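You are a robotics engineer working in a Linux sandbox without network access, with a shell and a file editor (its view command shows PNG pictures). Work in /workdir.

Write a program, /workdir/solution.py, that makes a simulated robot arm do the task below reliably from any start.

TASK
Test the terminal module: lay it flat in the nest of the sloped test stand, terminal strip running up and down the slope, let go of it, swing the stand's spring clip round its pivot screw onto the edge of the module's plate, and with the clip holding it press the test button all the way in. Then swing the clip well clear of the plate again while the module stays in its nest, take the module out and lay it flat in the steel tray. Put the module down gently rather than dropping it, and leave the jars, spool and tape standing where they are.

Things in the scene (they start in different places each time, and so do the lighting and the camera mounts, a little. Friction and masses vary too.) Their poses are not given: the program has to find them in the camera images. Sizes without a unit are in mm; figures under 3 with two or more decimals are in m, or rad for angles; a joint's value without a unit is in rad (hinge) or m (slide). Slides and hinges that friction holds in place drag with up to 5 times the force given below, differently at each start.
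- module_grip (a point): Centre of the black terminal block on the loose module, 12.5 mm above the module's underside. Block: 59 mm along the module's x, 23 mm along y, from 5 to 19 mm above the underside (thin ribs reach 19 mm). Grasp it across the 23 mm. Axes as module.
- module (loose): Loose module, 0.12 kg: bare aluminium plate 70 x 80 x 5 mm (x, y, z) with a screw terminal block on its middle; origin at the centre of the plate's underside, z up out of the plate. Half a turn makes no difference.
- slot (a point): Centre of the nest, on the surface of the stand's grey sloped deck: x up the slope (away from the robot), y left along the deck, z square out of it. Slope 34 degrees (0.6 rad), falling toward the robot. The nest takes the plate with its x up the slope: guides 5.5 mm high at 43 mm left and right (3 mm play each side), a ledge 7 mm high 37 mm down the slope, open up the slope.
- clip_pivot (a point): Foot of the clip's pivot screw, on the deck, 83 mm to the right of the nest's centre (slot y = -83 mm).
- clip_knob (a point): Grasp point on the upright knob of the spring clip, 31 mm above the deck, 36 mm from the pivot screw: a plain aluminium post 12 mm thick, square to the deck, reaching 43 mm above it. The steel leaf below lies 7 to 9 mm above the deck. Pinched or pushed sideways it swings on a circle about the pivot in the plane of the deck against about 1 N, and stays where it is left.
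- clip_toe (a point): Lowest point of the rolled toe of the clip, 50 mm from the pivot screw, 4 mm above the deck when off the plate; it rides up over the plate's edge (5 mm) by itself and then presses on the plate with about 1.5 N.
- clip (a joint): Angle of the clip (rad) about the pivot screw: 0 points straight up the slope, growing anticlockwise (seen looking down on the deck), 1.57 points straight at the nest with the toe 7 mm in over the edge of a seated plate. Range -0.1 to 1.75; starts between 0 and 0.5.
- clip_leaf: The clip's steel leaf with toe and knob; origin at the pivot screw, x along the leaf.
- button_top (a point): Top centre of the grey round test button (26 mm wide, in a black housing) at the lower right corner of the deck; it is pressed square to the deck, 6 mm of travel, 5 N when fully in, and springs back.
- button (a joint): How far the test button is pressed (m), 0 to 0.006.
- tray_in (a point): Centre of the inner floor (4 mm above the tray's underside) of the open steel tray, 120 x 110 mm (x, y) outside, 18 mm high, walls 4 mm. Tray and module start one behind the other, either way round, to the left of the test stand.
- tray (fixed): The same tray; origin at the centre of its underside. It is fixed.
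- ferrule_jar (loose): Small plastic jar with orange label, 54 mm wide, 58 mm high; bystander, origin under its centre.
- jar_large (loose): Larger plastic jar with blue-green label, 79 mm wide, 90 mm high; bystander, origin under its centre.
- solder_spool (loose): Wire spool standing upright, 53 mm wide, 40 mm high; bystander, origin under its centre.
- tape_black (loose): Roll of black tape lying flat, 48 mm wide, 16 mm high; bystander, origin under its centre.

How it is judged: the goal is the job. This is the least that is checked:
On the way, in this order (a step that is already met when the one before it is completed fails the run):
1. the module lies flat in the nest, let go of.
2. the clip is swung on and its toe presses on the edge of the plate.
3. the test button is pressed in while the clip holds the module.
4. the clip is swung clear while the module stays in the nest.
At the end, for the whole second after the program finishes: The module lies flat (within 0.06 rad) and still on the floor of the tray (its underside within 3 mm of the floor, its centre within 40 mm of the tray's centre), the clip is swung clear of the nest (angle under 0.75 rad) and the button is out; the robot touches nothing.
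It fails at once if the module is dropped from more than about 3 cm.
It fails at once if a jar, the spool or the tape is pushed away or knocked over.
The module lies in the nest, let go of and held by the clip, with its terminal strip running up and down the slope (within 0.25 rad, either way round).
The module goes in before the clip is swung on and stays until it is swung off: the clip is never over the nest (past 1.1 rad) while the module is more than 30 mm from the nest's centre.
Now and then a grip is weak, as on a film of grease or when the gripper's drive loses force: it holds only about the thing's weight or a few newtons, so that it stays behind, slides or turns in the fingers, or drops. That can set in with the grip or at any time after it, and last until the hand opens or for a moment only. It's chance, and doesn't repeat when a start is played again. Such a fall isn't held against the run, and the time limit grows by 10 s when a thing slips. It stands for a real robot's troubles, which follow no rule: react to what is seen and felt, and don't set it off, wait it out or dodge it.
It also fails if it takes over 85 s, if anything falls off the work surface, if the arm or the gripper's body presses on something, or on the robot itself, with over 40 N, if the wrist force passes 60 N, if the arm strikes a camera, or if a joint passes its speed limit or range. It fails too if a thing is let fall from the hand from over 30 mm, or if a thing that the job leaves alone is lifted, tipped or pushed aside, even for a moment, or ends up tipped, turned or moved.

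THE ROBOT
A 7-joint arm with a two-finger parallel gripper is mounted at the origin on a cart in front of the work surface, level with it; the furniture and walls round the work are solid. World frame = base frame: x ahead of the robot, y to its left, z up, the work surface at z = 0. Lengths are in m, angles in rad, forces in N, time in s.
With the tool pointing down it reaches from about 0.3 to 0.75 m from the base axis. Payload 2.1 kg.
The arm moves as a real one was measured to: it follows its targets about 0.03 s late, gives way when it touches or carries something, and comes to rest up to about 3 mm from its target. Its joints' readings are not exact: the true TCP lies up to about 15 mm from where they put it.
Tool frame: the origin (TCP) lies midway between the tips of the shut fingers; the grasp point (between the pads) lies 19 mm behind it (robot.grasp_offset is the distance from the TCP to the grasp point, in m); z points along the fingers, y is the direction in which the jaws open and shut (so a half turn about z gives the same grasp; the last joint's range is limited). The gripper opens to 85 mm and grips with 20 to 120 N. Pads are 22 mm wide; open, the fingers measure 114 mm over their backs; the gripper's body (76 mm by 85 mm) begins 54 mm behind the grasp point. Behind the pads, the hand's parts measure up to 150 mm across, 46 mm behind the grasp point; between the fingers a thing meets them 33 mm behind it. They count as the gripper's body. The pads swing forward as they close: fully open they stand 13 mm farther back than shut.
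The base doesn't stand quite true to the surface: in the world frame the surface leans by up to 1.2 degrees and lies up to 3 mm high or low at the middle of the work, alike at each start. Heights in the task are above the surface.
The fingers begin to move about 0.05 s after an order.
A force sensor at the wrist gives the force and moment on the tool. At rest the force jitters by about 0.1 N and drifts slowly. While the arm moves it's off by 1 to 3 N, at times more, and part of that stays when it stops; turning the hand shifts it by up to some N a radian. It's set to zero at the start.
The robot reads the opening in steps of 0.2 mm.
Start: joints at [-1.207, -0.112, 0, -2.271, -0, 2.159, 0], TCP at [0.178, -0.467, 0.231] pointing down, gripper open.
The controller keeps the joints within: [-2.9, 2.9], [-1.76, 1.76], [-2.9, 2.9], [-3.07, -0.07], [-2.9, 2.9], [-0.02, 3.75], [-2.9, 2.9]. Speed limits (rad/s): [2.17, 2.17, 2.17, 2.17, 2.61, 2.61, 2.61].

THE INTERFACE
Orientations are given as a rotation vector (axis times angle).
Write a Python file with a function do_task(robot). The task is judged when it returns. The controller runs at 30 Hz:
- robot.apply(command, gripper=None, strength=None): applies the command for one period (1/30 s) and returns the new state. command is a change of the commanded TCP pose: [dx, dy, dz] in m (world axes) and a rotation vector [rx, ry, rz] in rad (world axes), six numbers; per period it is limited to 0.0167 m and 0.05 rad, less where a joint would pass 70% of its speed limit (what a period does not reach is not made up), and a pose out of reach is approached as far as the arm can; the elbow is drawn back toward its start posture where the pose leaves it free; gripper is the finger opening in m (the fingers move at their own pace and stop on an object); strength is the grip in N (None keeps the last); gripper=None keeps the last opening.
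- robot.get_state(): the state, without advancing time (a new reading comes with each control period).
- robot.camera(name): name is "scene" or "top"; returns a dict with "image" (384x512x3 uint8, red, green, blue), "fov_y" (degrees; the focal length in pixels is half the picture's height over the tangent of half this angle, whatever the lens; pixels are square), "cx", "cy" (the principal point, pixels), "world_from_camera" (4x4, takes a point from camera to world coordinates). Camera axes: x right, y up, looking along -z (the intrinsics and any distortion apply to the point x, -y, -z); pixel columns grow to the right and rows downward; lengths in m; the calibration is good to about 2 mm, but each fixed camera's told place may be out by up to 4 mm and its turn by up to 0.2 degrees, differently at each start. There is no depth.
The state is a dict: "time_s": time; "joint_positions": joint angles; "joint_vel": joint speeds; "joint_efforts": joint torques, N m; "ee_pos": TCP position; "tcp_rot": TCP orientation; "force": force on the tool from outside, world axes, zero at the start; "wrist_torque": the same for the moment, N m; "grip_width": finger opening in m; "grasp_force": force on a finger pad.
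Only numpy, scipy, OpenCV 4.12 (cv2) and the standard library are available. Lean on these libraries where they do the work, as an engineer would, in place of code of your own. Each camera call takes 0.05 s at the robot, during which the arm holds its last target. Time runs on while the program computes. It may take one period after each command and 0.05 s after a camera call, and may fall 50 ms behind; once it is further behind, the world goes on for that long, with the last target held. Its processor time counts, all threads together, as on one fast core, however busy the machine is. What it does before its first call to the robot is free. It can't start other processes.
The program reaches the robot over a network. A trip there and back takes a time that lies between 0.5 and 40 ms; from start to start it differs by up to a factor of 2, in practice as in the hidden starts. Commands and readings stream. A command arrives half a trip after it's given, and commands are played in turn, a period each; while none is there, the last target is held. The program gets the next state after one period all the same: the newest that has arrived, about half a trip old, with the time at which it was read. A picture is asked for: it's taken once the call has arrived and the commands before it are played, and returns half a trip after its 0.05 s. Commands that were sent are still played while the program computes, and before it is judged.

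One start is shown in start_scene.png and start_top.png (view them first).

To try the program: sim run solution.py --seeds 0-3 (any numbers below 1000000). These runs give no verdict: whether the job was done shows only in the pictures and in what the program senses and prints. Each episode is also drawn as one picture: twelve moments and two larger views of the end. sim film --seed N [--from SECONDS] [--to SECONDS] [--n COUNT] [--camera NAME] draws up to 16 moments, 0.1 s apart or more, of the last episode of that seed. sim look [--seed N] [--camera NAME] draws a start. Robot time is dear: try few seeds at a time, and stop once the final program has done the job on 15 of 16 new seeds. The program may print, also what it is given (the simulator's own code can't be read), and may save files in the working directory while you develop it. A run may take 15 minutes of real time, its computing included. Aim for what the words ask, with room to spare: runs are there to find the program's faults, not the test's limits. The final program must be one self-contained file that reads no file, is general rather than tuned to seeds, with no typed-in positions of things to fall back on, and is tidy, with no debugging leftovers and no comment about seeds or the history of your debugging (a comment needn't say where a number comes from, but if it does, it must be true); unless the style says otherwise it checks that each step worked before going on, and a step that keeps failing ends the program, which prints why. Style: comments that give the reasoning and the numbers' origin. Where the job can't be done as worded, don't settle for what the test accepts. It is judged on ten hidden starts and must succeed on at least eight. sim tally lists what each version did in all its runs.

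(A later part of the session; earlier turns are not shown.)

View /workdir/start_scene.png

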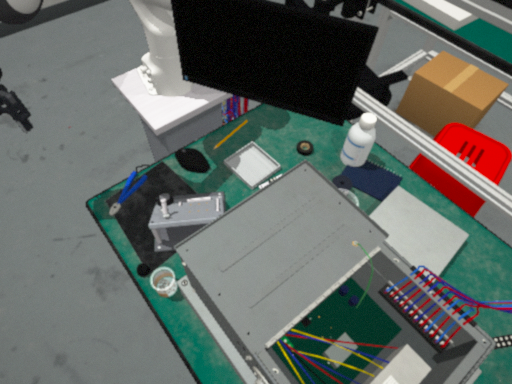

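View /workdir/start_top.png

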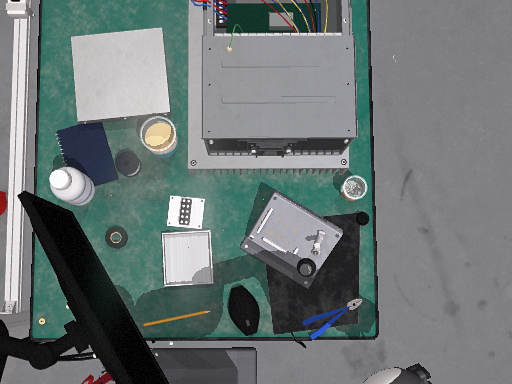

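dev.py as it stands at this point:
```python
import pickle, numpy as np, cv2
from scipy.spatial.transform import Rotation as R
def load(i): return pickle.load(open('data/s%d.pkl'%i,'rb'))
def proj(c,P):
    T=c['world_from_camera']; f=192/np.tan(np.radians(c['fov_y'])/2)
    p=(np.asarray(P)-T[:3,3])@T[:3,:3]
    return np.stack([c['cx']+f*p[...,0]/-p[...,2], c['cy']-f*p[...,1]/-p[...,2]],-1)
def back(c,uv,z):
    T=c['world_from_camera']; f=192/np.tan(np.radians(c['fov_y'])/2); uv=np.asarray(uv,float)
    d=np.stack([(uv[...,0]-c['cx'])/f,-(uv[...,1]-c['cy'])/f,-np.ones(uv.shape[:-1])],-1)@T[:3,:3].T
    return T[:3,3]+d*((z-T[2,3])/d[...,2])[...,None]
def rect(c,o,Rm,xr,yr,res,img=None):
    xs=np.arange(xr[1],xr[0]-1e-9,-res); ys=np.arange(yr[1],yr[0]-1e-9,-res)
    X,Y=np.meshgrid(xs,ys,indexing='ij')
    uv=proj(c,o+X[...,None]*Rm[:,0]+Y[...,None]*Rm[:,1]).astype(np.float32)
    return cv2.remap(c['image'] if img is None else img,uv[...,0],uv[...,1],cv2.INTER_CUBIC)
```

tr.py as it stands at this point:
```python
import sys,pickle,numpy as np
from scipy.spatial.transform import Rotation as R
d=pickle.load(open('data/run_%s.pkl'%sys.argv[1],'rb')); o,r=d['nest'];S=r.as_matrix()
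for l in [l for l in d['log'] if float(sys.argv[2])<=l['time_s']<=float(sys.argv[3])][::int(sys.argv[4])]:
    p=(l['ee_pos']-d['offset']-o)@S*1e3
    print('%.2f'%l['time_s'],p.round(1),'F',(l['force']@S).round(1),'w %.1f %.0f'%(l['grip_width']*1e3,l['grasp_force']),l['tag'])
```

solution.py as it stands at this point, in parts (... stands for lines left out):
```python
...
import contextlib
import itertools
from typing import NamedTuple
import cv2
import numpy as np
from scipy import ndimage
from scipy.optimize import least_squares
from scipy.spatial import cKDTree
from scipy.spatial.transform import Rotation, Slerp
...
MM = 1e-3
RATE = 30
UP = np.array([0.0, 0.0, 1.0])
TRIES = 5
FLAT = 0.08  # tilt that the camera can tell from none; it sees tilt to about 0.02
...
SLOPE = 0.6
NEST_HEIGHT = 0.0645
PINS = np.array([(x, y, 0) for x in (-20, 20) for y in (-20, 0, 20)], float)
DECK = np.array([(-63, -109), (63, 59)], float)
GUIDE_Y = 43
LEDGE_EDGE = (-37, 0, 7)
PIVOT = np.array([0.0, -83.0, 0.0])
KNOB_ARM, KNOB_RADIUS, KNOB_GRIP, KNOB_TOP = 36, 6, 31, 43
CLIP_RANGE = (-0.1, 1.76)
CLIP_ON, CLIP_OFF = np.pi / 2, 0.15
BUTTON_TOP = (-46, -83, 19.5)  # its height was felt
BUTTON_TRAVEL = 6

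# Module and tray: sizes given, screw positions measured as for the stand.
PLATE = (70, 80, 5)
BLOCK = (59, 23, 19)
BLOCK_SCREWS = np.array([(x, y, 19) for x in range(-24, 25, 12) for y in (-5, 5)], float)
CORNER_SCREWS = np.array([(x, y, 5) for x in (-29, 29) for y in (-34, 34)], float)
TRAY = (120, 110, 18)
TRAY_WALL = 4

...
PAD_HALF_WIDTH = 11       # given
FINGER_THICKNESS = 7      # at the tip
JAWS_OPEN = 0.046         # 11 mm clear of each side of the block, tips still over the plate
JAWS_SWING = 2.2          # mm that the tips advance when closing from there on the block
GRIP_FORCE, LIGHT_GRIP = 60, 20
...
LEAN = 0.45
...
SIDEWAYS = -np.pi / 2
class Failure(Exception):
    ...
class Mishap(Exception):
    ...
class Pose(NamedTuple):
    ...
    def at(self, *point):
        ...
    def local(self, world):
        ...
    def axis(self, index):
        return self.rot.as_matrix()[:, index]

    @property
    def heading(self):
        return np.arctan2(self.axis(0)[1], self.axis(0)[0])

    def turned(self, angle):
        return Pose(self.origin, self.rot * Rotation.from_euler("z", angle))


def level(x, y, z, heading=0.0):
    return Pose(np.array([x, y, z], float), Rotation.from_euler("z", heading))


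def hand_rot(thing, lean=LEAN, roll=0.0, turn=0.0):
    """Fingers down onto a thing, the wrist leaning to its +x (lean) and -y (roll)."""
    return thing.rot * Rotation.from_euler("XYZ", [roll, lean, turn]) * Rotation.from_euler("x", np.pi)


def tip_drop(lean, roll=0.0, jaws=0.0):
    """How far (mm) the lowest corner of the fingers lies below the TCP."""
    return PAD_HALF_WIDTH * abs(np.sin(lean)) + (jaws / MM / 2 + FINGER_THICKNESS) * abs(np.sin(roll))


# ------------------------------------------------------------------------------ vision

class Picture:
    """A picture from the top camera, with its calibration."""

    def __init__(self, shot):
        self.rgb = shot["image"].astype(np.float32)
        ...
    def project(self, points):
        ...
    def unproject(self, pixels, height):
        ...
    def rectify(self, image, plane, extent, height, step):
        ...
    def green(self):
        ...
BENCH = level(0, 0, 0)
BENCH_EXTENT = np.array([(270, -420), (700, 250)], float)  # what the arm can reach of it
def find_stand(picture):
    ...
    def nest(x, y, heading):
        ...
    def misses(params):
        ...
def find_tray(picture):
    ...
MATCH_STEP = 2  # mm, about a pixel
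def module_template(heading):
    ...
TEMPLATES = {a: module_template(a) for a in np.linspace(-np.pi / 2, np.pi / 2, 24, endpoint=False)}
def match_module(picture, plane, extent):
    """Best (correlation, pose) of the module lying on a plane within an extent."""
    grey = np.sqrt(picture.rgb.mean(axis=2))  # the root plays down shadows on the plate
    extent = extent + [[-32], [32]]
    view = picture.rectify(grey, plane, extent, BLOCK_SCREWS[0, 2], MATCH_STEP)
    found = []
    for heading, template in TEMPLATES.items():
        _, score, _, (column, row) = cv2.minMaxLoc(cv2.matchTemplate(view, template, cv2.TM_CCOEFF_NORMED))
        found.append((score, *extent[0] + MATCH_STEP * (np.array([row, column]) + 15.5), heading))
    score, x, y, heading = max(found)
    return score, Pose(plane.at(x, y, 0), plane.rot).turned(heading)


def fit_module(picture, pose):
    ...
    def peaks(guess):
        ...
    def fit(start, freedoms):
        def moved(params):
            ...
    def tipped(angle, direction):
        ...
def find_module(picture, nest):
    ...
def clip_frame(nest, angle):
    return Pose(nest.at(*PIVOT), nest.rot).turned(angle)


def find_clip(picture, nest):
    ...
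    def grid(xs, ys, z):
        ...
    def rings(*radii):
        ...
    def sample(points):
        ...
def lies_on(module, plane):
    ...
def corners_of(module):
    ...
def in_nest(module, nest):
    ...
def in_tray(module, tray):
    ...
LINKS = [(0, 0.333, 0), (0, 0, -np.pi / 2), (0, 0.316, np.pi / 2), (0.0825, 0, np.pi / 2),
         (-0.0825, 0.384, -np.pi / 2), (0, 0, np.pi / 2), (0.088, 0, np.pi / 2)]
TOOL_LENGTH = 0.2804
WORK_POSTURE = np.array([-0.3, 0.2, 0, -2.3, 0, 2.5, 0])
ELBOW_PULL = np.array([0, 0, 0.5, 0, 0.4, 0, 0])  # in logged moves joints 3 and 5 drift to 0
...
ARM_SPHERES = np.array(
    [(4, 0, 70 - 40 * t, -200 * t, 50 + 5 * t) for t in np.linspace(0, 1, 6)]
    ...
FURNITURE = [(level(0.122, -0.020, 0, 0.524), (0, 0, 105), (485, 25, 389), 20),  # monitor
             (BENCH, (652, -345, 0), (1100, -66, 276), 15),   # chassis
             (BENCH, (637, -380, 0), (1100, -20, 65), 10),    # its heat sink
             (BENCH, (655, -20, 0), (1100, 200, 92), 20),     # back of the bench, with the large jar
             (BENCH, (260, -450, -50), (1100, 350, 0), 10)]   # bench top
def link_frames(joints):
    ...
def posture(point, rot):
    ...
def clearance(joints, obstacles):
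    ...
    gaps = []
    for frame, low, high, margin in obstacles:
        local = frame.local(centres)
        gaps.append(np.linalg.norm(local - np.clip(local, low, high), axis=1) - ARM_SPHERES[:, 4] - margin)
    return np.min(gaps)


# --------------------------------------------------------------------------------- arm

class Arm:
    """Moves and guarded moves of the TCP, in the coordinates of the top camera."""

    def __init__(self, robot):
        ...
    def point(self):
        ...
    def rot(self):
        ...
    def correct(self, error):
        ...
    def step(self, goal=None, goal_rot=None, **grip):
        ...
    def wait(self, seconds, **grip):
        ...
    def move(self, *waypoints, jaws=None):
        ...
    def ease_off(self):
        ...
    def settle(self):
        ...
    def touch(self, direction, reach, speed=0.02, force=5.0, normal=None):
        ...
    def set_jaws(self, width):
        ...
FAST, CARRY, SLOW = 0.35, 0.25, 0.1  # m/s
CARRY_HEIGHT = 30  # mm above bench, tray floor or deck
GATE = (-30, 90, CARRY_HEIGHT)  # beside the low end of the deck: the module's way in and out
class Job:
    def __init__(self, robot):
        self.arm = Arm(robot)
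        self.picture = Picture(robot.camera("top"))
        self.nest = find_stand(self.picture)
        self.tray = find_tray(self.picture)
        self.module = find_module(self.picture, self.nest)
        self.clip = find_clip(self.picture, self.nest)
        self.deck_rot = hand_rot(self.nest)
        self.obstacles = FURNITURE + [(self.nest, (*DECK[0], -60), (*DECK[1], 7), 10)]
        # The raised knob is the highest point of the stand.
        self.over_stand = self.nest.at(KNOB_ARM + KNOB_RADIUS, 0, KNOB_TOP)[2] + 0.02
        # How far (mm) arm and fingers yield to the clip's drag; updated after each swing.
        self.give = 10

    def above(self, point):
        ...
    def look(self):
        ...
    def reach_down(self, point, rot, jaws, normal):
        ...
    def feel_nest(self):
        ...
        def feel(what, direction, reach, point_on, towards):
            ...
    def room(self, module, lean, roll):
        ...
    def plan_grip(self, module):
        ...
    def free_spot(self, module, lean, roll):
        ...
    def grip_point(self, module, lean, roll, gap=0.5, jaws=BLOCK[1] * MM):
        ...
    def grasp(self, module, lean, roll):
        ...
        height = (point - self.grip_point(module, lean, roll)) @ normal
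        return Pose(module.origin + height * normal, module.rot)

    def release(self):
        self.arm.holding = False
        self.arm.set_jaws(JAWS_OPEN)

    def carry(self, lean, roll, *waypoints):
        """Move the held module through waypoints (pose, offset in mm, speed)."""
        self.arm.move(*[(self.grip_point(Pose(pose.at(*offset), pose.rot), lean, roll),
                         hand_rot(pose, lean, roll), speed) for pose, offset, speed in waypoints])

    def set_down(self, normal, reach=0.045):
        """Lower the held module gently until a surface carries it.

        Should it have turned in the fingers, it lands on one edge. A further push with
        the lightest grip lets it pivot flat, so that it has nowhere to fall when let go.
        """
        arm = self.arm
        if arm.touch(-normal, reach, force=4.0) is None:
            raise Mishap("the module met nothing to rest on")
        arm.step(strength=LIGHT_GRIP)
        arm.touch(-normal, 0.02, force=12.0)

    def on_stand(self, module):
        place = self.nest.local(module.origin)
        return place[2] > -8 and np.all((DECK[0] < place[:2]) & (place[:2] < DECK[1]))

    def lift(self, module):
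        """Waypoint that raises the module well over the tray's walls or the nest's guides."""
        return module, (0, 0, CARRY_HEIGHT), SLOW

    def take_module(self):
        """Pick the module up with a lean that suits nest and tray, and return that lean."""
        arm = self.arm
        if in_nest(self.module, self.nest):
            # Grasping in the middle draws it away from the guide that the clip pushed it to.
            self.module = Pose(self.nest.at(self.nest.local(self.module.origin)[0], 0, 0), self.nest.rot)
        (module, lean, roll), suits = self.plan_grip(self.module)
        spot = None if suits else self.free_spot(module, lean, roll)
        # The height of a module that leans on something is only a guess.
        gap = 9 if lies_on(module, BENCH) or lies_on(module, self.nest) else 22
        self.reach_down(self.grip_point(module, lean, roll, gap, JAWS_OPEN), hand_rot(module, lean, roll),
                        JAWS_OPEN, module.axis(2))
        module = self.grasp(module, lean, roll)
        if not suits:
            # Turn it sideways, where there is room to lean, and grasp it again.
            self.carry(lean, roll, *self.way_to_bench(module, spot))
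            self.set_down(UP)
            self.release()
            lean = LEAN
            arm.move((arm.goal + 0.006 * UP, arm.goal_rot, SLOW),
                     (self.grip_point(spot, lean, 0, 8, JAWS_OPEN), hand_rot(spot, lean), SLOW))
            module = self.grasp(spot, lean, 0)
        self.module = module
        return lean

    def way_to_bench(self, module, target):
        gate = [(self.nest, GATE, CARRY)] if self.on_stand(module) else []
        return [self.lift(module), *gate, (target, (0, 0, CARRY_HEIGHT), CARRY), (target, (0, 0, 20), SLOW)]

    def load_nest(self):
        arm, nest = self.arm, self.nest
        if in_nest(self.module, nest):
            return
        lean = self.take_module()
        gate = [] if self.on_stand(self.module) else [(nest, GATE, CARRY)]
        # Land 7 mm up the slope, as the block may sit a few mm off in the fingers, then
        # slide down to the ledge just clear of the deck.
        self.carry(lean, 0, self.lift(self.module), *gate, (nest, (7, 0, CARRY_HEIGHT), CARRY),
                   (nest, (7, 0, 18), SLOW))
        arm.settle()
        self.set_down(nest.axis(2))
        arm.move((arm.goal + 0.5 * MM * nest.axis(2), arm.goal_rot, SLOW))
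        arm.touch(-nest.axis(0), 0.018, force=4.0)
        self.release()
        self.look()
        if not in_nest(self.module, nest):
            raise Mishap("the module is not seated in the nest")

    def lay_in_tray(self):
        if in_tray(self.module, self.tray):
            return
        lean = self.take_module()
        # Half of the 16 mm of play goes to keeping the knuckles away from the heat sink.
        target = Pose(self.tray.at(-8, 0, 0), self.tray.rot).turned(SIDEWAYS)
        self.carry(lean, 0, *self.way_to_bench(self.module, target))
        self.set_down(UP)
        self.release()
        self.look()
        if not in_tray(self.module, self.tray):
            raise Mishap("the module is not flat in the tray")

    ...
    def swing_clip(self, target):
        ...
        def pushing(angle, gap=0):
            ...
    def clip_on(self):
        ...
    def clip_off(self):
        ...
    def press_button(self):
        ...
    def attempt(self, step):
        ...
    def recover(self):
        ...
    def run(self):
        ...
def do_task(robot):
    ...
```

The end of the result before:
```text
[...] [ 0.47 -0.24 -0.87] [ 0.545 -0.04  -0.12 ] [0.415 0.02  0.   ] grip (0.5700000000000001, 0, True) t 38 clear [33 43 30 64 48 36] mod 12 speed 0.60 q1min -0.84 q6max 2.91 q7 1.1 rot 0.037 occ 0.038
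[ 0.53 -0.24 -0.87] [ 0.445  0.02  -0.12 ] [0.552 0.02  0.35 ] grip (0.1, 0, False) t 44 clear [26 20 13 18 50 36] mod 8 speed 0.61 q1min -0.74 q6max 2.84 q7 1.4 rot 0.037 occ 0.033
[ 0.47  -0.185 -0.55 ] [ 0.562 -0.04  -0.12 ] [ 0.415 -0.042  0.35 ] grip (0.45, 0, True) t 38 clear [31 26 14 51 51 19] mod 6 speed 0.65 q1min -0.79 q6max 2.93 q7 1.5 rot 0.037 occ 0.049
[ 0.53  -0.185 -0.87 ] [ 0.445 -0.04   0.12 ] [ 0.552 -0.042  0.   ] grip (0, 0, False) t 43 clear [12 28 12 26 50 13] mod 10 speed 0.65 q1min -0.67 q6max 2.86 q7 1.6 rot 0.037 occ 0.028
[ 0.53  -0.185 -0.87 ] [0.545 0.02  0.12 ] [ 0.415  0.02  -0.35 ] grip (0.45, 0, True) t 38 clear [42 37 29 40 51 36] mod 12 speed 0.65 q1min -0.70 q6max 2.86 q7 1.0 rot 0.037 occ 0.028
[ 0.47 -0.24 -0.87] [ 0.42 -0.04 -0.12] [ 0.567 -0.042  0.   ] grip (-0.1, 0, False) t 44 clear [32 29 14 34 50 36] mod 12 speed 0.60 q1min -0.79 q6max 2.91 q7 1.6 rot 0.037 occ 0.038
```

```bash
cd /workdir; python3 - <<'E'
exec(open('ed.py').read())
rep('''    def turned(self, angle):''','''    def shifted(self, *offset):
        return Pose(self.at(*offset), self.rot)

    def turned(self, angle):''')
between("    def carry(self","    def set_down",'''    def grazes_stand(self, start, end):
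        """Would the plate come within 4 mm of the stand, going straight between two poses?"""
        plate = np.array([(x * PLATE[0], y * PLATE[1], 0) for x in (-0.5, 0, 0.5) for y in (-0.5, 0, 0.5)])
        turn = Slerp([0, 1], Rotation.concatenate([start.rot, end.rot]))
        points = np.vstack([Pose(start.origin + share * (end.origin - start.origin), turn(share)).at(plate)
                            for share in np.linspace(0, 1, 15)])
        return any(distance_to_box(self.nest.local(points), *box).min() < 4 for box in STAND_BOXES)

    def carry(self, module, lean, roll, target, hover):
        """Take the held module to a height (mm) over a target, staying low all the way.

        It gets on and off the deck by the gate; should a leg not clear the stand, as
        after a fall, it goes over the top instead.
        """
        stops = [module.shifted(0, 0, CARRY_HEIGHT), target.shifted(0, 0, CARRY_HEIGHT)]
        if self.on_stand(module) != self.on_stand(target):
            stops.insert(1, self.nest.shifted(*GATE))
        if any(self.grazes_stand(*leg) for leg in itertools.pairwise(stops)):
            stops[1:-1] = [Pose(self.above(stop.origin), stop.rot) for stop in (stops[0], stops[-1])]
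        route = [(stops[0], SLOW), *((stop, CARRY) for stop in stops[1:]), (target.shifted(0, 0, hover), SLOW)]
        self.arm.move(*[(self.grip_point(pose, lean, roll), hand_rot(pose, lean, roll), speed)
                        for pose, speed in route])

''')
between("    def lift(self","    def take_module","")
between("    def way_to_bench","    def load_nest","")
rep("self.carry(lean, roll, *self.way_to_bench(module, spot))","self.carry(module, lean, roll, spot)")
rep("        gate = [] if self.on_stand(self.module) else [(nest, GATE, CARRY)]\n","")
rep('''self.carry(lean, 0, self.lift(self.module), *gate, (nest, (7, 0, CARRY_HEIGHT), CARRY),
                   (nest, (7, 0, 18), SLOW))''',"self.carry(self.module, lean, 0, nest.shifted(7, 0, 0))")
rep("self.carry(lean, 0, *self.way_to_bench(self.module, target))","self.carry(self.module, lean, 0, target)")
rep("target, hover):","target):");rep("to a height (mm) over a target","to just over a target");rep("(0, 0, hover)","(0, 0, HOVER_HEIGHT)")
rep("GATE = (","HOVER_HEIGHT = 19  # mm; leaves room for a module that has sagged in the fingers\nGATE = (")
rep("Pose(self.tray.at(-8, 0, 0), self.tray.rot).turned","self.tray.shifted(-8, 0, 0).turned")
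rep("Pose(self.nest.at(self.nest.local(self.module.origin)[0], 0, 0), self.nest.rot)","self.nest.shifted(self.nest.local(self.module.origin)[0], 0, 0)")
rep("Pose(plane.at(x, y, 0), plane.rot).turned","plane.shifted(x, y, 0).turned")
rep("Pose(nest.at(*PIVOT), nest.rot).turned","nest.shifted(*PIVOT).turned")
rep('''BUTTON_TRAVEL = 6
''','''BUTTON_TRAVEL = 6
# Solid outlines: the body up to the top of the ledge, and the side with clip and button.
STAND_BOXES = [((*DECK[0], -90), (*DECK[1], 7)), ((DECK[0, 0], DECK[0, 1], 0), (55, -58, KNOB_TOP))]
''')
rep("FURNITURE + [(self.nest, (*DECK[0], -60), (*DECK[1], 7), 10)]","FURNITURE + [(self.nest, *STAND_BOXES[0], 10)]")
between("    gaps = []","# ------------------------------------------------------------------------------"[:20]+"-"*63+" arm",'''    return min(np.min(distance_to_box(frame.local(centres), low, high) - ARM_SPHERES[:, 4]) - margin
               for frame, low, high, margin in obstacles)


''')
rep('''def hand_rot(''','''def distance_to_box(points, low, high):
    return np.linalg.norm(points - np.clip(points, low, high), axis=1)


def hand_rot(''')
save()
E
sed -i 's/(\.045,4):19/(.045,4):19/' mock.py; OMP_NUM_THREADS=1 python3 mock.py 1 | cut -c1-200
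cat > scen_tail.py <<'E'

def _put(j,name,pose):
    lean=j.take_module(); j.carry(j.module,lean,0,pose); j.arm.touch(-pose.axis(2),0.045,force=3.5); j.release()
    print('SCENARIO',name); j.look()
def _run(j):
    j.attempt(j.feel_nest); n=j.nest; t=j.tray
    def put(name,pose):
        def step(): _put(j,name,pose)
        j.attempt(step)
    for name in SCEN[int(j.picture.eye[0]*1e7)]:
        if name=='guide': put(name,n.shifted(12,16,5).turned(0.35)); j.attempt(j.load_nest)
        if name=='wall': put(name,t.shifted(0,-32,12).turned(-1.2)); j.attempt(j.lay_in_tray)
        if name=='wallout': put(name,t.shifted(0,-66,12).turned(-1.0)); j.attempt(j.load_nest)
        if name=='edge': put(name,n.shifted(-35,78,4)); j.attempt(j.load_nest)
        if name=='high': put(name,n.shifted(25,-12,5).turned(-0.5)); j.attempt(j.load_nest)
        if name=='turned':
            m=j.module; j.reach_down(j.grip_point(m,0.75,0,9,JAWS_OPEN),hand_rot(m,0.75),JAWS_OPEN,m.axis(2)); m=j.grasp(m,0.75,0)
            j.arm.move((j.arm.goal+0.02*m.axis(2),j.arm.goal_rot,SLOW)); print('SCENARIO turned')
            j.module=m; tm=j.take_module; j.take_module=lambda:LEAN; j.module=m.shifted(8,0,0); j.load_nest(); j.take_module=tm
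SCEN={3525984:['guide','wall','high','turned'],3516239:['wallout','edge'],3612687:['edge','wall']}
Job.run=_run
E
cat solution.py dbg_tail.py scen_tail.py > scen.py; sim run scen.py --seeds 5,8,6
```

```text
[ 0.47 -0.24 -0.87] [ 0.562 -0.04  -0.12 ] [ 0.446  0.02  -0.35 ] grip (0.45, 0, True) t 38 clear [56 26 13 51 51 36] mod 11 speed 0.60 q1min -0.85 q6max 2.91 q7 1.1 rot 0.037 occ 0.038
[ 0.47 -0.24 -0.55] [ 0.42  0.02 -0.12] [0.552 0.02  0.   ] grip (0.1, 0, False) t 44 clear [31 34 14 28 50 36] mod 12 speed 0.63 q1min -0.83 q6max 2.89 q7 1.6 rot 0.037 occ 0.054
[ 0.47  -0.185 -0.87 ] [0.562 0.02  0.12 ] [ 0.446 -0.042  0.   ] grip (0.45, 0, True) t 38 clear [44 32 15 23 51 15] mod 10 speed 0.61 q1min -0.74 q6max 2.92 q7 1.0 rot 0.037 occ 0.034
[ 0.53  -0.185 -0.55 ] [ 0.42 -0.04  0.12] [ 0.552 -0.042  0.   ] grip (0, 0, False) t 43 clear [52 25 10 32 50 11] mod 7 speed 0.67 q1min -0.69 q6max 2.87 q7 1.4 rot 0.037 occ 0.042
[ 0.53  -0.185 -0.87 ] [ 0.545 -0.04   0.12 ] [ 0.415 -0.042  0.   ] grip (0.45, 0, True) t 38 clear [59 32 24 51 51 30] mod 12 speed 0.65 q1min -0.72 q6max 2.86 q7 1.0 rot 0.037 occ 0.028
[ 0.47  -0.185 -0.87 ] [ 0.445  0.02  -0.12 ] [ 0.567 -0.042  0.   ] grip (-0.1, 0, False) t 44 clear [43 29 14 39 50  8] mod 11 speed 0.61 q1min -0.71 q6max 2.92 q7 1.5 rot 0.037 occ 0.034
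[ 0.53  -0.185 -0.87 ] [ 0.545 -0.04   0.12 ] [ 0.415  0.02  -0.35 ] grip (0.45, 0, True) t 38 clear [42 32 24 51 51 30] mod 12 speed 0.65 q1min -0.72 q6max 2.86 q7 1.0 rot 0.037 occ 0.028
[ 0.47  -0.185 -0.87 ] [ 0.42  0.02 -0.12] [0.567 0.02  0.35 ] grip (0, 0, False) t 44 clear [15 39 14 32 50 36] mod 11 speed 0.61 q1min -0.70 q6max 2.92 q7 1.5 rot 0.037 occ 0.034
[ 0.47  -0.185 -0.87 ] [ 0.562  0.02  -0.12 ] [ 0.415 -0.042  0.   ] grip (0.45, 0, True) t 38 clear [44 50 15 29 51 27] mod 11 speed 0.61 q1min -0.75 q6max 2.92 q7 1.2 rot 0.037 occ 0.034
[ 0.53 -0.24 -0.87] [0.42 0.02 0.12] [ 0.552 -0.042  0.35 ] grip (0, 0, False) t 44 clear [51 20 10 32 50 36] mod 12 speed 0.61 q1min -0.74 q6max 2.84 q7 1.4 rot 0.037 occ 0.033
[ 0.53 -0.24 -0.87] [0.562 0.02  0.12 ] [ 0.415 -0.042  0.   ] grip (0.45, 0, True) t 38 clear [60 23 15 23 51 36] mod 12 speed 0.61 q1min -0.77 q6max 2.84 q7 1.1 rot 0.037 occ 0.033
[ 0.53  -0.185 -0.87 ] [0.445 0.02  0.12 ] [0.552 0.02  0.35 ] grip (0.1, 0, False) t 44 clear [15 36 26 22 50 36] mod 9 speed 0.65 q1min -0.65 q6max 2.86 q7 1.4 rot 0.037 occ 0.028
seed 5: ran (79.89 s, 1.0 s of it while the program computed)
  peaks (forces smoothed over 0.04 s; joint_speed as a share of its limit): {'wrist_N': 21.3, 'joint_speed': 0.74}
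  printed:
      3.2 /feel_nest/touch (array([-0.1,  6.7,  6.4]), 'dF 14')
      5.3 /feel_nest/touch (array([ 0.5, 41.5,  7.2]), 'dF 7')
      7.3 /feel_nest/touch (array([-26.7,   9.9,   6.7]), 'dF 9')
      7.3 /feel_nest [ 8.9 -0.9  6.7]
      7.3 /plan_grip (array([ 0.421, -0.022,  0.   ]), np.float64(-0.32), (0.45, 0), True)
     10.4 /grasp/touch (array([415.4, -21.7,   3.4]), 'dF 6')
     11.1 /grasp (21.1, 62.6)
     14.1 /touch (array([ 6.4, 13.5, 16.7]), 'dF 11')
    SCENARIO guide
     15.6 /look clip 0.47 nest [-1.6 14.4  4. ] -0.003 tray [  -8.1 -206.1   62.9] tilt [-0.47  0.34  0.81]
     15.6 /load_nest/plan_grip (array([ 0.522, -0.19 ,  0.067]), np.float64(-0.77), (0.45, 0), True)
     18.6 /load_nest/grasp/touch (array([-6.7, 13.2, 11.2]), 'dF 8')
     19.2 /load_nest/grasp (21.3, 62.5)
     21.8 /load_nest/touch (array([ 1.3, -0.5, 11. ]), 'dF 8')
     22.5 /load_nest/touch (array([ 1.5, -0.6, 10.5]), 'dF 15')
     23.7 /load_nest/touch (array([-5.9,  0.1, 11.8]), 'dF 5')
     25.2 /load_nest/look clip 0.47 nest [-2.2  0.8 -0. ] -0.004 tray [ -15.4 -217.6   59.2] tilt [-0.41  0.39  0.83]
     25.2 /plan_grip (array([ 0.513, -0.201,  0.063]), np.float64(-0.77), (0.45, 0), True)
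     27.6 /grasp/touch (array([-6.8, -0.6,  8. ]), 'dF 9')
     28.2 /grasp (21.1, 61.7)
     31.3 /touch (array([540.9, -12.1,  27.8]), 'dF 8')
    SCENARIO wall
     33.5 /look clip 0.47 nest [-120.4  156.2   15. ] -0.470 tray [  2.4 -30.4   4.9] tilt [0.   0.2  0.98]
     33.5 /lay_in_tray/plan_grip (array([ 0.546, -0.015,  0.009]), np.float64(-1.29), (0.1, 0), False)
     37.6 /lay_in_tray/grasp/touch (array([545.3, -13.2,  17. ]), 'dF 8')
     38.2 /lay_in_tray/grasp (21.1, 62.2)
     40.8 /lay_in_tray/touch (array([435.1, -21. ,   5.4]), 'dF 6')
     41.6 /lay_in_tray/touch (array([435.7, -21. ,   3.1]), 'dF 15')
     43.9 /lay_in_tray/grasp/touch (array([435.1, -17.4,   3.8]), 'dF 8')
     44.5 /lay_in_tray/grasp (20.9, 61.6)
     47.1 /lay_in_tray/touch (array([537. ,  20.4,  15.1]), 'dF 8')
     47.8 /lay_in_tray/touch (array([537.7,  20.6,  12.1]), 'dF 13')
     50.2 /lay_in_tray/look clip 0.47 nest [-146.4  176.3   22. ] 2.175 tray [-4.1  1.4 -4. ] tilt [0. 0. 1.]
     50.2 /plan_grip (array([0.542, 0.017, 0.   ]), np.float64(-1.65), (0.45, 0), True)
     53.2 /grasp/touch (array([541.2,  21.6,  10.5]), 'dF 6')
     53.9 /grasp (20.9, 62.2)
    step: the hand ran into something
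     58.2 /recover/touch (array([ -1.2, -11. ,  17.7]), 'dF 10')
     59.0 /recover/touch (array([ -1.1, -10.6,  16.8]), 'dF 14')
     60.4 /recover/look clip 0.47 nest [-151.3   17.    25.4] 0.173 tray [-110.7 -117.3   -4. ] tilt [ 0. -0.  1.]
     60.4 /plan_grip (array([ 0.427, -0.093,  0.   ]), np.float64(-0.59), (0.45, 0), True)
     63.5 /grasp/touch (array([421.6, -90.8,   3.3]), 'dF 6')
     64.2 /grasp (21.1, 62.0)
     67.8 /touch (array([ 19.9, -10.2,  12.6]), 'dF 9')
    SCENARIO high
     69.3 /look clip 0.47 nest [-2.4 -1.8 -0. ] -0.002 tray [ -17.2 -219.6   59.2] tilt [-0.41  0.39  0.83]
     71.7 /grasp/touch (array([-9.6, -2.2, 10.7]), 'dF 9')
     72.3 /grasp (21.1, 62.0)
    SCENARIO turned
     74.8 /load_nest/touch (array([ 0.8, -0.8, 22.3]), 'dF 6')
     75.5 /load_nest/touch (array([ 1.4, -1. , 21.3]), 'dF 14')
     76.8 /load_nest/touch (None, 'dF 3')
     78.3 /load_nest/look clip 0.47 nest [-2.3  1.3  0. ] -0.005 tray [ -15.2 -217.2   59.2] tilt [-0.41  0.39  0.83]
    done
    log 3525984 min clearance (-4, 39.3, '/lay_in_tray/carry') min q1 -0.74
seed 8: ran (17.62 s, 0.57 s of it while the program computed)
  peaks (forces smoothed over 0.04 s; joint_speed as a share of its limit): {'wrist_N': 11.03, 'joint_speed': 0.5}
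  printed:
      3.1 /feel_nest/touch (array([-0.3,  7.3,  5.9]), 'dF 19')
      5.2 /feel_nest/touch (array([ 0.5, 41.5,  7.2]), 'dF 7')
      7.2 /feel_nest/touch (array([-27.4,   9.8,   6.6]), 'dF 8')
      7.2 /feel_nest [8.7 0.5 5.9]
      7.2 /plan_grip (array([ 0.441, -0.022,  0.   ]), np.float64(-0.09), (0.45, 0), True)
     10.3 /grasp/touch (array([435.4, -23. ,   4.7]), 'dF 6')
     10.9 /grasp (21.1, 62.7)
     13.7 /touch (array([539.7, -79.3,  27.7]), 'dF 10')
    SCENARIO wallout
     15.8 /look clip 0.07 nest [-38.6 116.6 -35. ] -0.558 tray [  2.  -72.6   9.8] tilt [-0.03 -0.27  0.96]
     15.8 /load_nest/plan_grip (array([ 0.544, -0.09 ,  0.014]), np.float64(-1.12), (-0.3, 0), False)
    stopped: there is no room on the bench to regrasp the module
    log 3516239 min clearance (-19, 13.5, '/touch') min q1 -0.74
seed 6: ran (17.1 s, 0.25 s of it while the program computed)
  peaks (forces smoothed over 0.04 s; joint_speed as a share of its limit): {'wrist_N': 10.54, 'joint_speed': 0.58}
  printed:
      3.0 /feel_nest/touch (array([-0.2,  7. ,  7.7]), 'dF 18')
      5.2 /feel_nest/touch (array([ 0.4, 40.9,  7.2]), 'dF 8')
      7.2 /feel_nest/touch (array([-29.3,   9.9,   6.6]), 'dF 9')
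      7.2 /feel_nest [6.3 0.9 6.3]
      7.2 /plan_grip (array([ 0.445, -0.009,  0.   ]), np.float64(-0.12), (0.45, 0), True)
     10.4 /grasp/touch (array([440.1,  -9.4,   4.4]), 'dF 6')
     11.1 /grasp (21.1, 62.7)
     13.7 /touch (array([-40.9,  77. ,  16.2]), 'dF 10')
    SCENARIO edge
    stopped: the module is not to be seen right way up
    log 3612687 min clearance (21, 10.3, '/grasp/touch') min q1 -0.67
seed 5 drawn, picture: /workdir/pics/film_32_5.png
seed 6 drawn, picture: /workdir/pics/film_32_6.png
seed 8 drawn, picture: /workdir/pics/film_32_8.png
3 run
```

```bash
cd /workdir; cat > vq.py <<'E'
from dev import *
import sys
ims=[]
for a in sys.argv[1:]:
    tag,k=a.split(':'); c=pickle.load(open('data/run_%s.pkl'%tag,'rb'))['pics'][int(k)][2]
    ims.append(rect(c,np.array([0,0,0.02]),np.eye(3),(0.33,0.68),(-0.3,0.1),0.0007)[...,::-1])
cv2.imwrite('z.png',np.hstack(ims))
E
python3 vq.py 3516239:1 3612687:1 3525984:3; python3 tr.py 3525984 55.6 58.2 2;  python3 tr.py 3525984 74.6 77 3
```

View /workdir/z.png

View /workdir/pics/film_32_6.png

```text
55.61 [24.5 23.7 89. ] F [-0.5 -1.3 -1.3] w 20.9 62 /carry
55.67 [31.8 10.3 83.8] F [-1.1 -1.4 -0.4] w 20.9 62 /carry
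55.74 [36.9 -2.5 78. ] F [-0.6 -2.3 -0.6] w 20.9 62 /carry
55.81 [ 36.1 -12.   70.7] F [ 0.7 -4.   0.6] w 20.9 62 /carry
55.88 [ 28.5 -15.   60. ] F [-1.4 -2.8  0.1] w 20.9 62 /carry
55.94 [ 20.6 -12.7  48.1] F [-1.5 -4.9 21.1] w 20.9 67 /carry
56.01 [18.4 -8.1 43.3] F [-3.8 -0.3 22.8] w 20.9 71 /carry
56.08 [18.2 -6.5 41.9] F [-1.8  0.7 -2.4] w 20.9 65 /carry
56.14 [19. -9. 42.] F [-1.7 -0.2 -2.8] w 20.9 64 /recover/touch
56.21 [ 20.4 -10.1  44.5] F [-1.2 -0.3 -1. ] w 20.9 65 /recover/touch
56.27 [20.9 -9.8 46.6] F [-1.1 -0.2 -0.5] w 20.9 65 /recover/touch
56.34 [20.  -9.9 46.6] F [-0.5  0.6 -0.7] w 20.9 65 /recover/touch
56.41 [18.9 -9.7 45.7] F [-0.6  0.9 -0.6] w 20.9 65 /recover/touch
56.48 [18.1 -9.5 44.3] F [-0.4  1.6 -0.5] w 20.9 65 /recover/touch
56.54 [17.4 -9.3 43. ] F [-0.5  1.2 -0.9] w 20.9 65 /recover/touch
56.61 [16.5 -9.3 41.8] F [-0.4  1.8 -0.7] w 20.9 65 /recover/touch
56.67 [15.9 -9.1 40.8] F [-0.5  2.  -0.7] w 20.9 65 /recover/touch
56.74 [15.2 -8.8 39.9] F [-0.5  2.5 -0.6] w 20.9 65 /recover/touch
56.81 [14.  -8.5 38.8] F [-1.3  2.3 -1.3] w 20.9 64 /recover/touch
56.88 [12.  -8.9 37.5] F [-2.1  0.2 -1. ] w 20.9 65 /recover/touch
56.94 [ 10.5 -10.2  35.9] F [-2.9 -0.5 -1.5] w 20.9 65 /recover/touch
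57.01 [  9.9 -11.1  34.5] F [-2.6 -0.8 -1.3] w 20.9 65 /recover/touch
57.08 [  9.5 -11.3  33.6] F [-2.3 -1.1 -1.6] w 20.9 65 /recover/touch
57.14 [  9.1 -11.2  32.7] F [-2.1 -1.1 -1.3] w 20.9 65 /recover/touch
57.21 [  8.3 -10.9  31.8] F [-2.  -1.  -1.2] w 20.9 65 /recover/touch
57.27 [  7.4 -10.9  30.6] F [-2.3 -0.9 -1.3] w 20.9 65 /recover/touch
57.34 [  6.6 -11.   29.3] F [-2.2 -1.2 -1.2] w 20.9 65 /recover/touch
57.41 [  5.9 -11.1  28.2] F [-2.1 -1.1 -1.4] w 20.9 65 /recover/touch
57.48 [  5.2 -11.1  27.1] F [-1.9 -1.1 -1.4] w 20.9 65 /recover/touch
57.54 [  4.4 -11.1  26.1] F [-2.  -1.1 -1.1] w 20.9 65 /recover/touch
57.61 [  3.7 -11.   25. ] F [-2.  -1.  -1.2] w 20.9 65 /recover/touch
57.67 [  2.9 -11.   23.9] F [-2.1 -0.9 -1.1] w 20.9 65 /recover/touch
57.74 [  2.1 -11.1  22.8] F [-2.1 -1.2 -1. ] w 20.9 65 /recover/touch
57.81 [  1.3 -11.1  21.7] F [-2.1 -1.2 -1.3] w 20.9 65 /recover/touch
57.88 [  0.6 -11.1  20.6] F [-2.  -0.9 -1.4] w 20.9 65 /recover/touch
57.94 [ -0.2 -11.1  19.5] F [-2.1 -1.2 -1.5] w 20.9 65 /recover/touch
58.01 [ -1.  -11.1  18.5] F [-1.5 -1.2  0.3] w 20.9 65 /recover/touch
58.08 [ -1.1 -11.   18. ] F [-1.2 -2.4  3.6] w 20.9 65 /recover/touch
58.14 [ -1.2 -11.   17.9] F [-0.2 -2.2  4.3] w 20.9 65 /recover/touch
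74.61 [ 0.6 -0.8 22.6] F [-1.7 -1.6  2. ] w 21.1 62 /load_nest/touch
74.71 [ 0.7 -0.8 22.3] F [-2.3 -1.9  4.5] w 21.1 62 /load_nest/touch
74.81 [ 0.8 -0.7 22.3] F [-2.5 -2.2  3.3] w 21.1 62 /load_nest
74.91 [ 1.3 -0.1 23.4] F [-1.7 -0.8 -1. ] w 21.1 62 /load_nest/touch
75.01 [ 1.5 -0.  23.6] F [-2.1 -0.9 -1.1] w 21.1 62 /load_nest/touch
75.11 [ 1.2 -0.8 23.1] F [-2.1 -1.2 -0.8] w 21.1 62 /load_nest/touch
75.21 [ 0.8 -1.  22.2] F [-2.  -2.2  4.9] w 21.1 62 /load_nest/touch
75.31 [ 1.  -1.  21.9] F [-1.5 -2.5  8.8] w 21.1 62 /load_nest/touch
75.41 [ 1.3 -1.  21.4] F [-1.  -3.1 13.6] w 21.1 63 /load_nest/touch
75.51 [ 1.4 -1.  21.3] F [-1.1 -3.1 14.1] w 21.1 63 /load_nest/touch
75.61 [ 0.8 -0.5 23. ] F [-2.7 -1.  -0.8] w 21.1 62 /load_nest
75.71 [ 1.4  0.1 23.6] F [-2.2 -0.7 -1.2] w 21.1 62 /load_nest
75.81 [ 1.4 -0.7 23.4] F [-2.2 -1.4 -1.3] w 21.1 62 /load_nest
75.91 [ 1.4 -0.7 23.4] F [-2.2 -1.2 -1.4] w 21.1 62 /load_nest/touch
76.01 [ 1.2 -0.4 23.4] F [-2.  -1.1 -1.4] w 21.1 62 /load_nest/touch
76.11 [-0.1 -0.5 23.3] F [-1.7 -1.4 -1.5] w 21.1 62 /load_nest/touch
76.21 [-2.7 -0.4 22.9] F [-1.9 -1.6 -1.5] w 21.1 62 /load_nest/touch
76.31 [-5.  -0.  22.7] F [-1.8 -1.4 -0.8] w 21.1 62 /load_nest/touch
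76.41 [-6.8  0.  22.8] F [-2.  -1.4 -1.2] w 21.1 62 /load_nest/touch
76.51 [-8.8  0.  22.8] F [-2.3 -1.2 -1.4] w 21.1 62 /load_nest/touch
76.61 [-11.    0.1  22.7] F [-1.9 -1.2 -1.3] w 21.1 62 /load_nest/touch
76.71 [-11.9   0.3  22.8] F [-0.6 -1.4 -1.3] w 21.1 62 /load_nest/touch
76.81 [-12.2   0.2  22.9] F [ 1.2 -1.3 -1. ] w 21.1 62 /load_nest/touch
76.91 [-12.4   0.2  23. ] F [ 1.5 -1.4 -0.8] w 21.6 45 /load_nest/release
```

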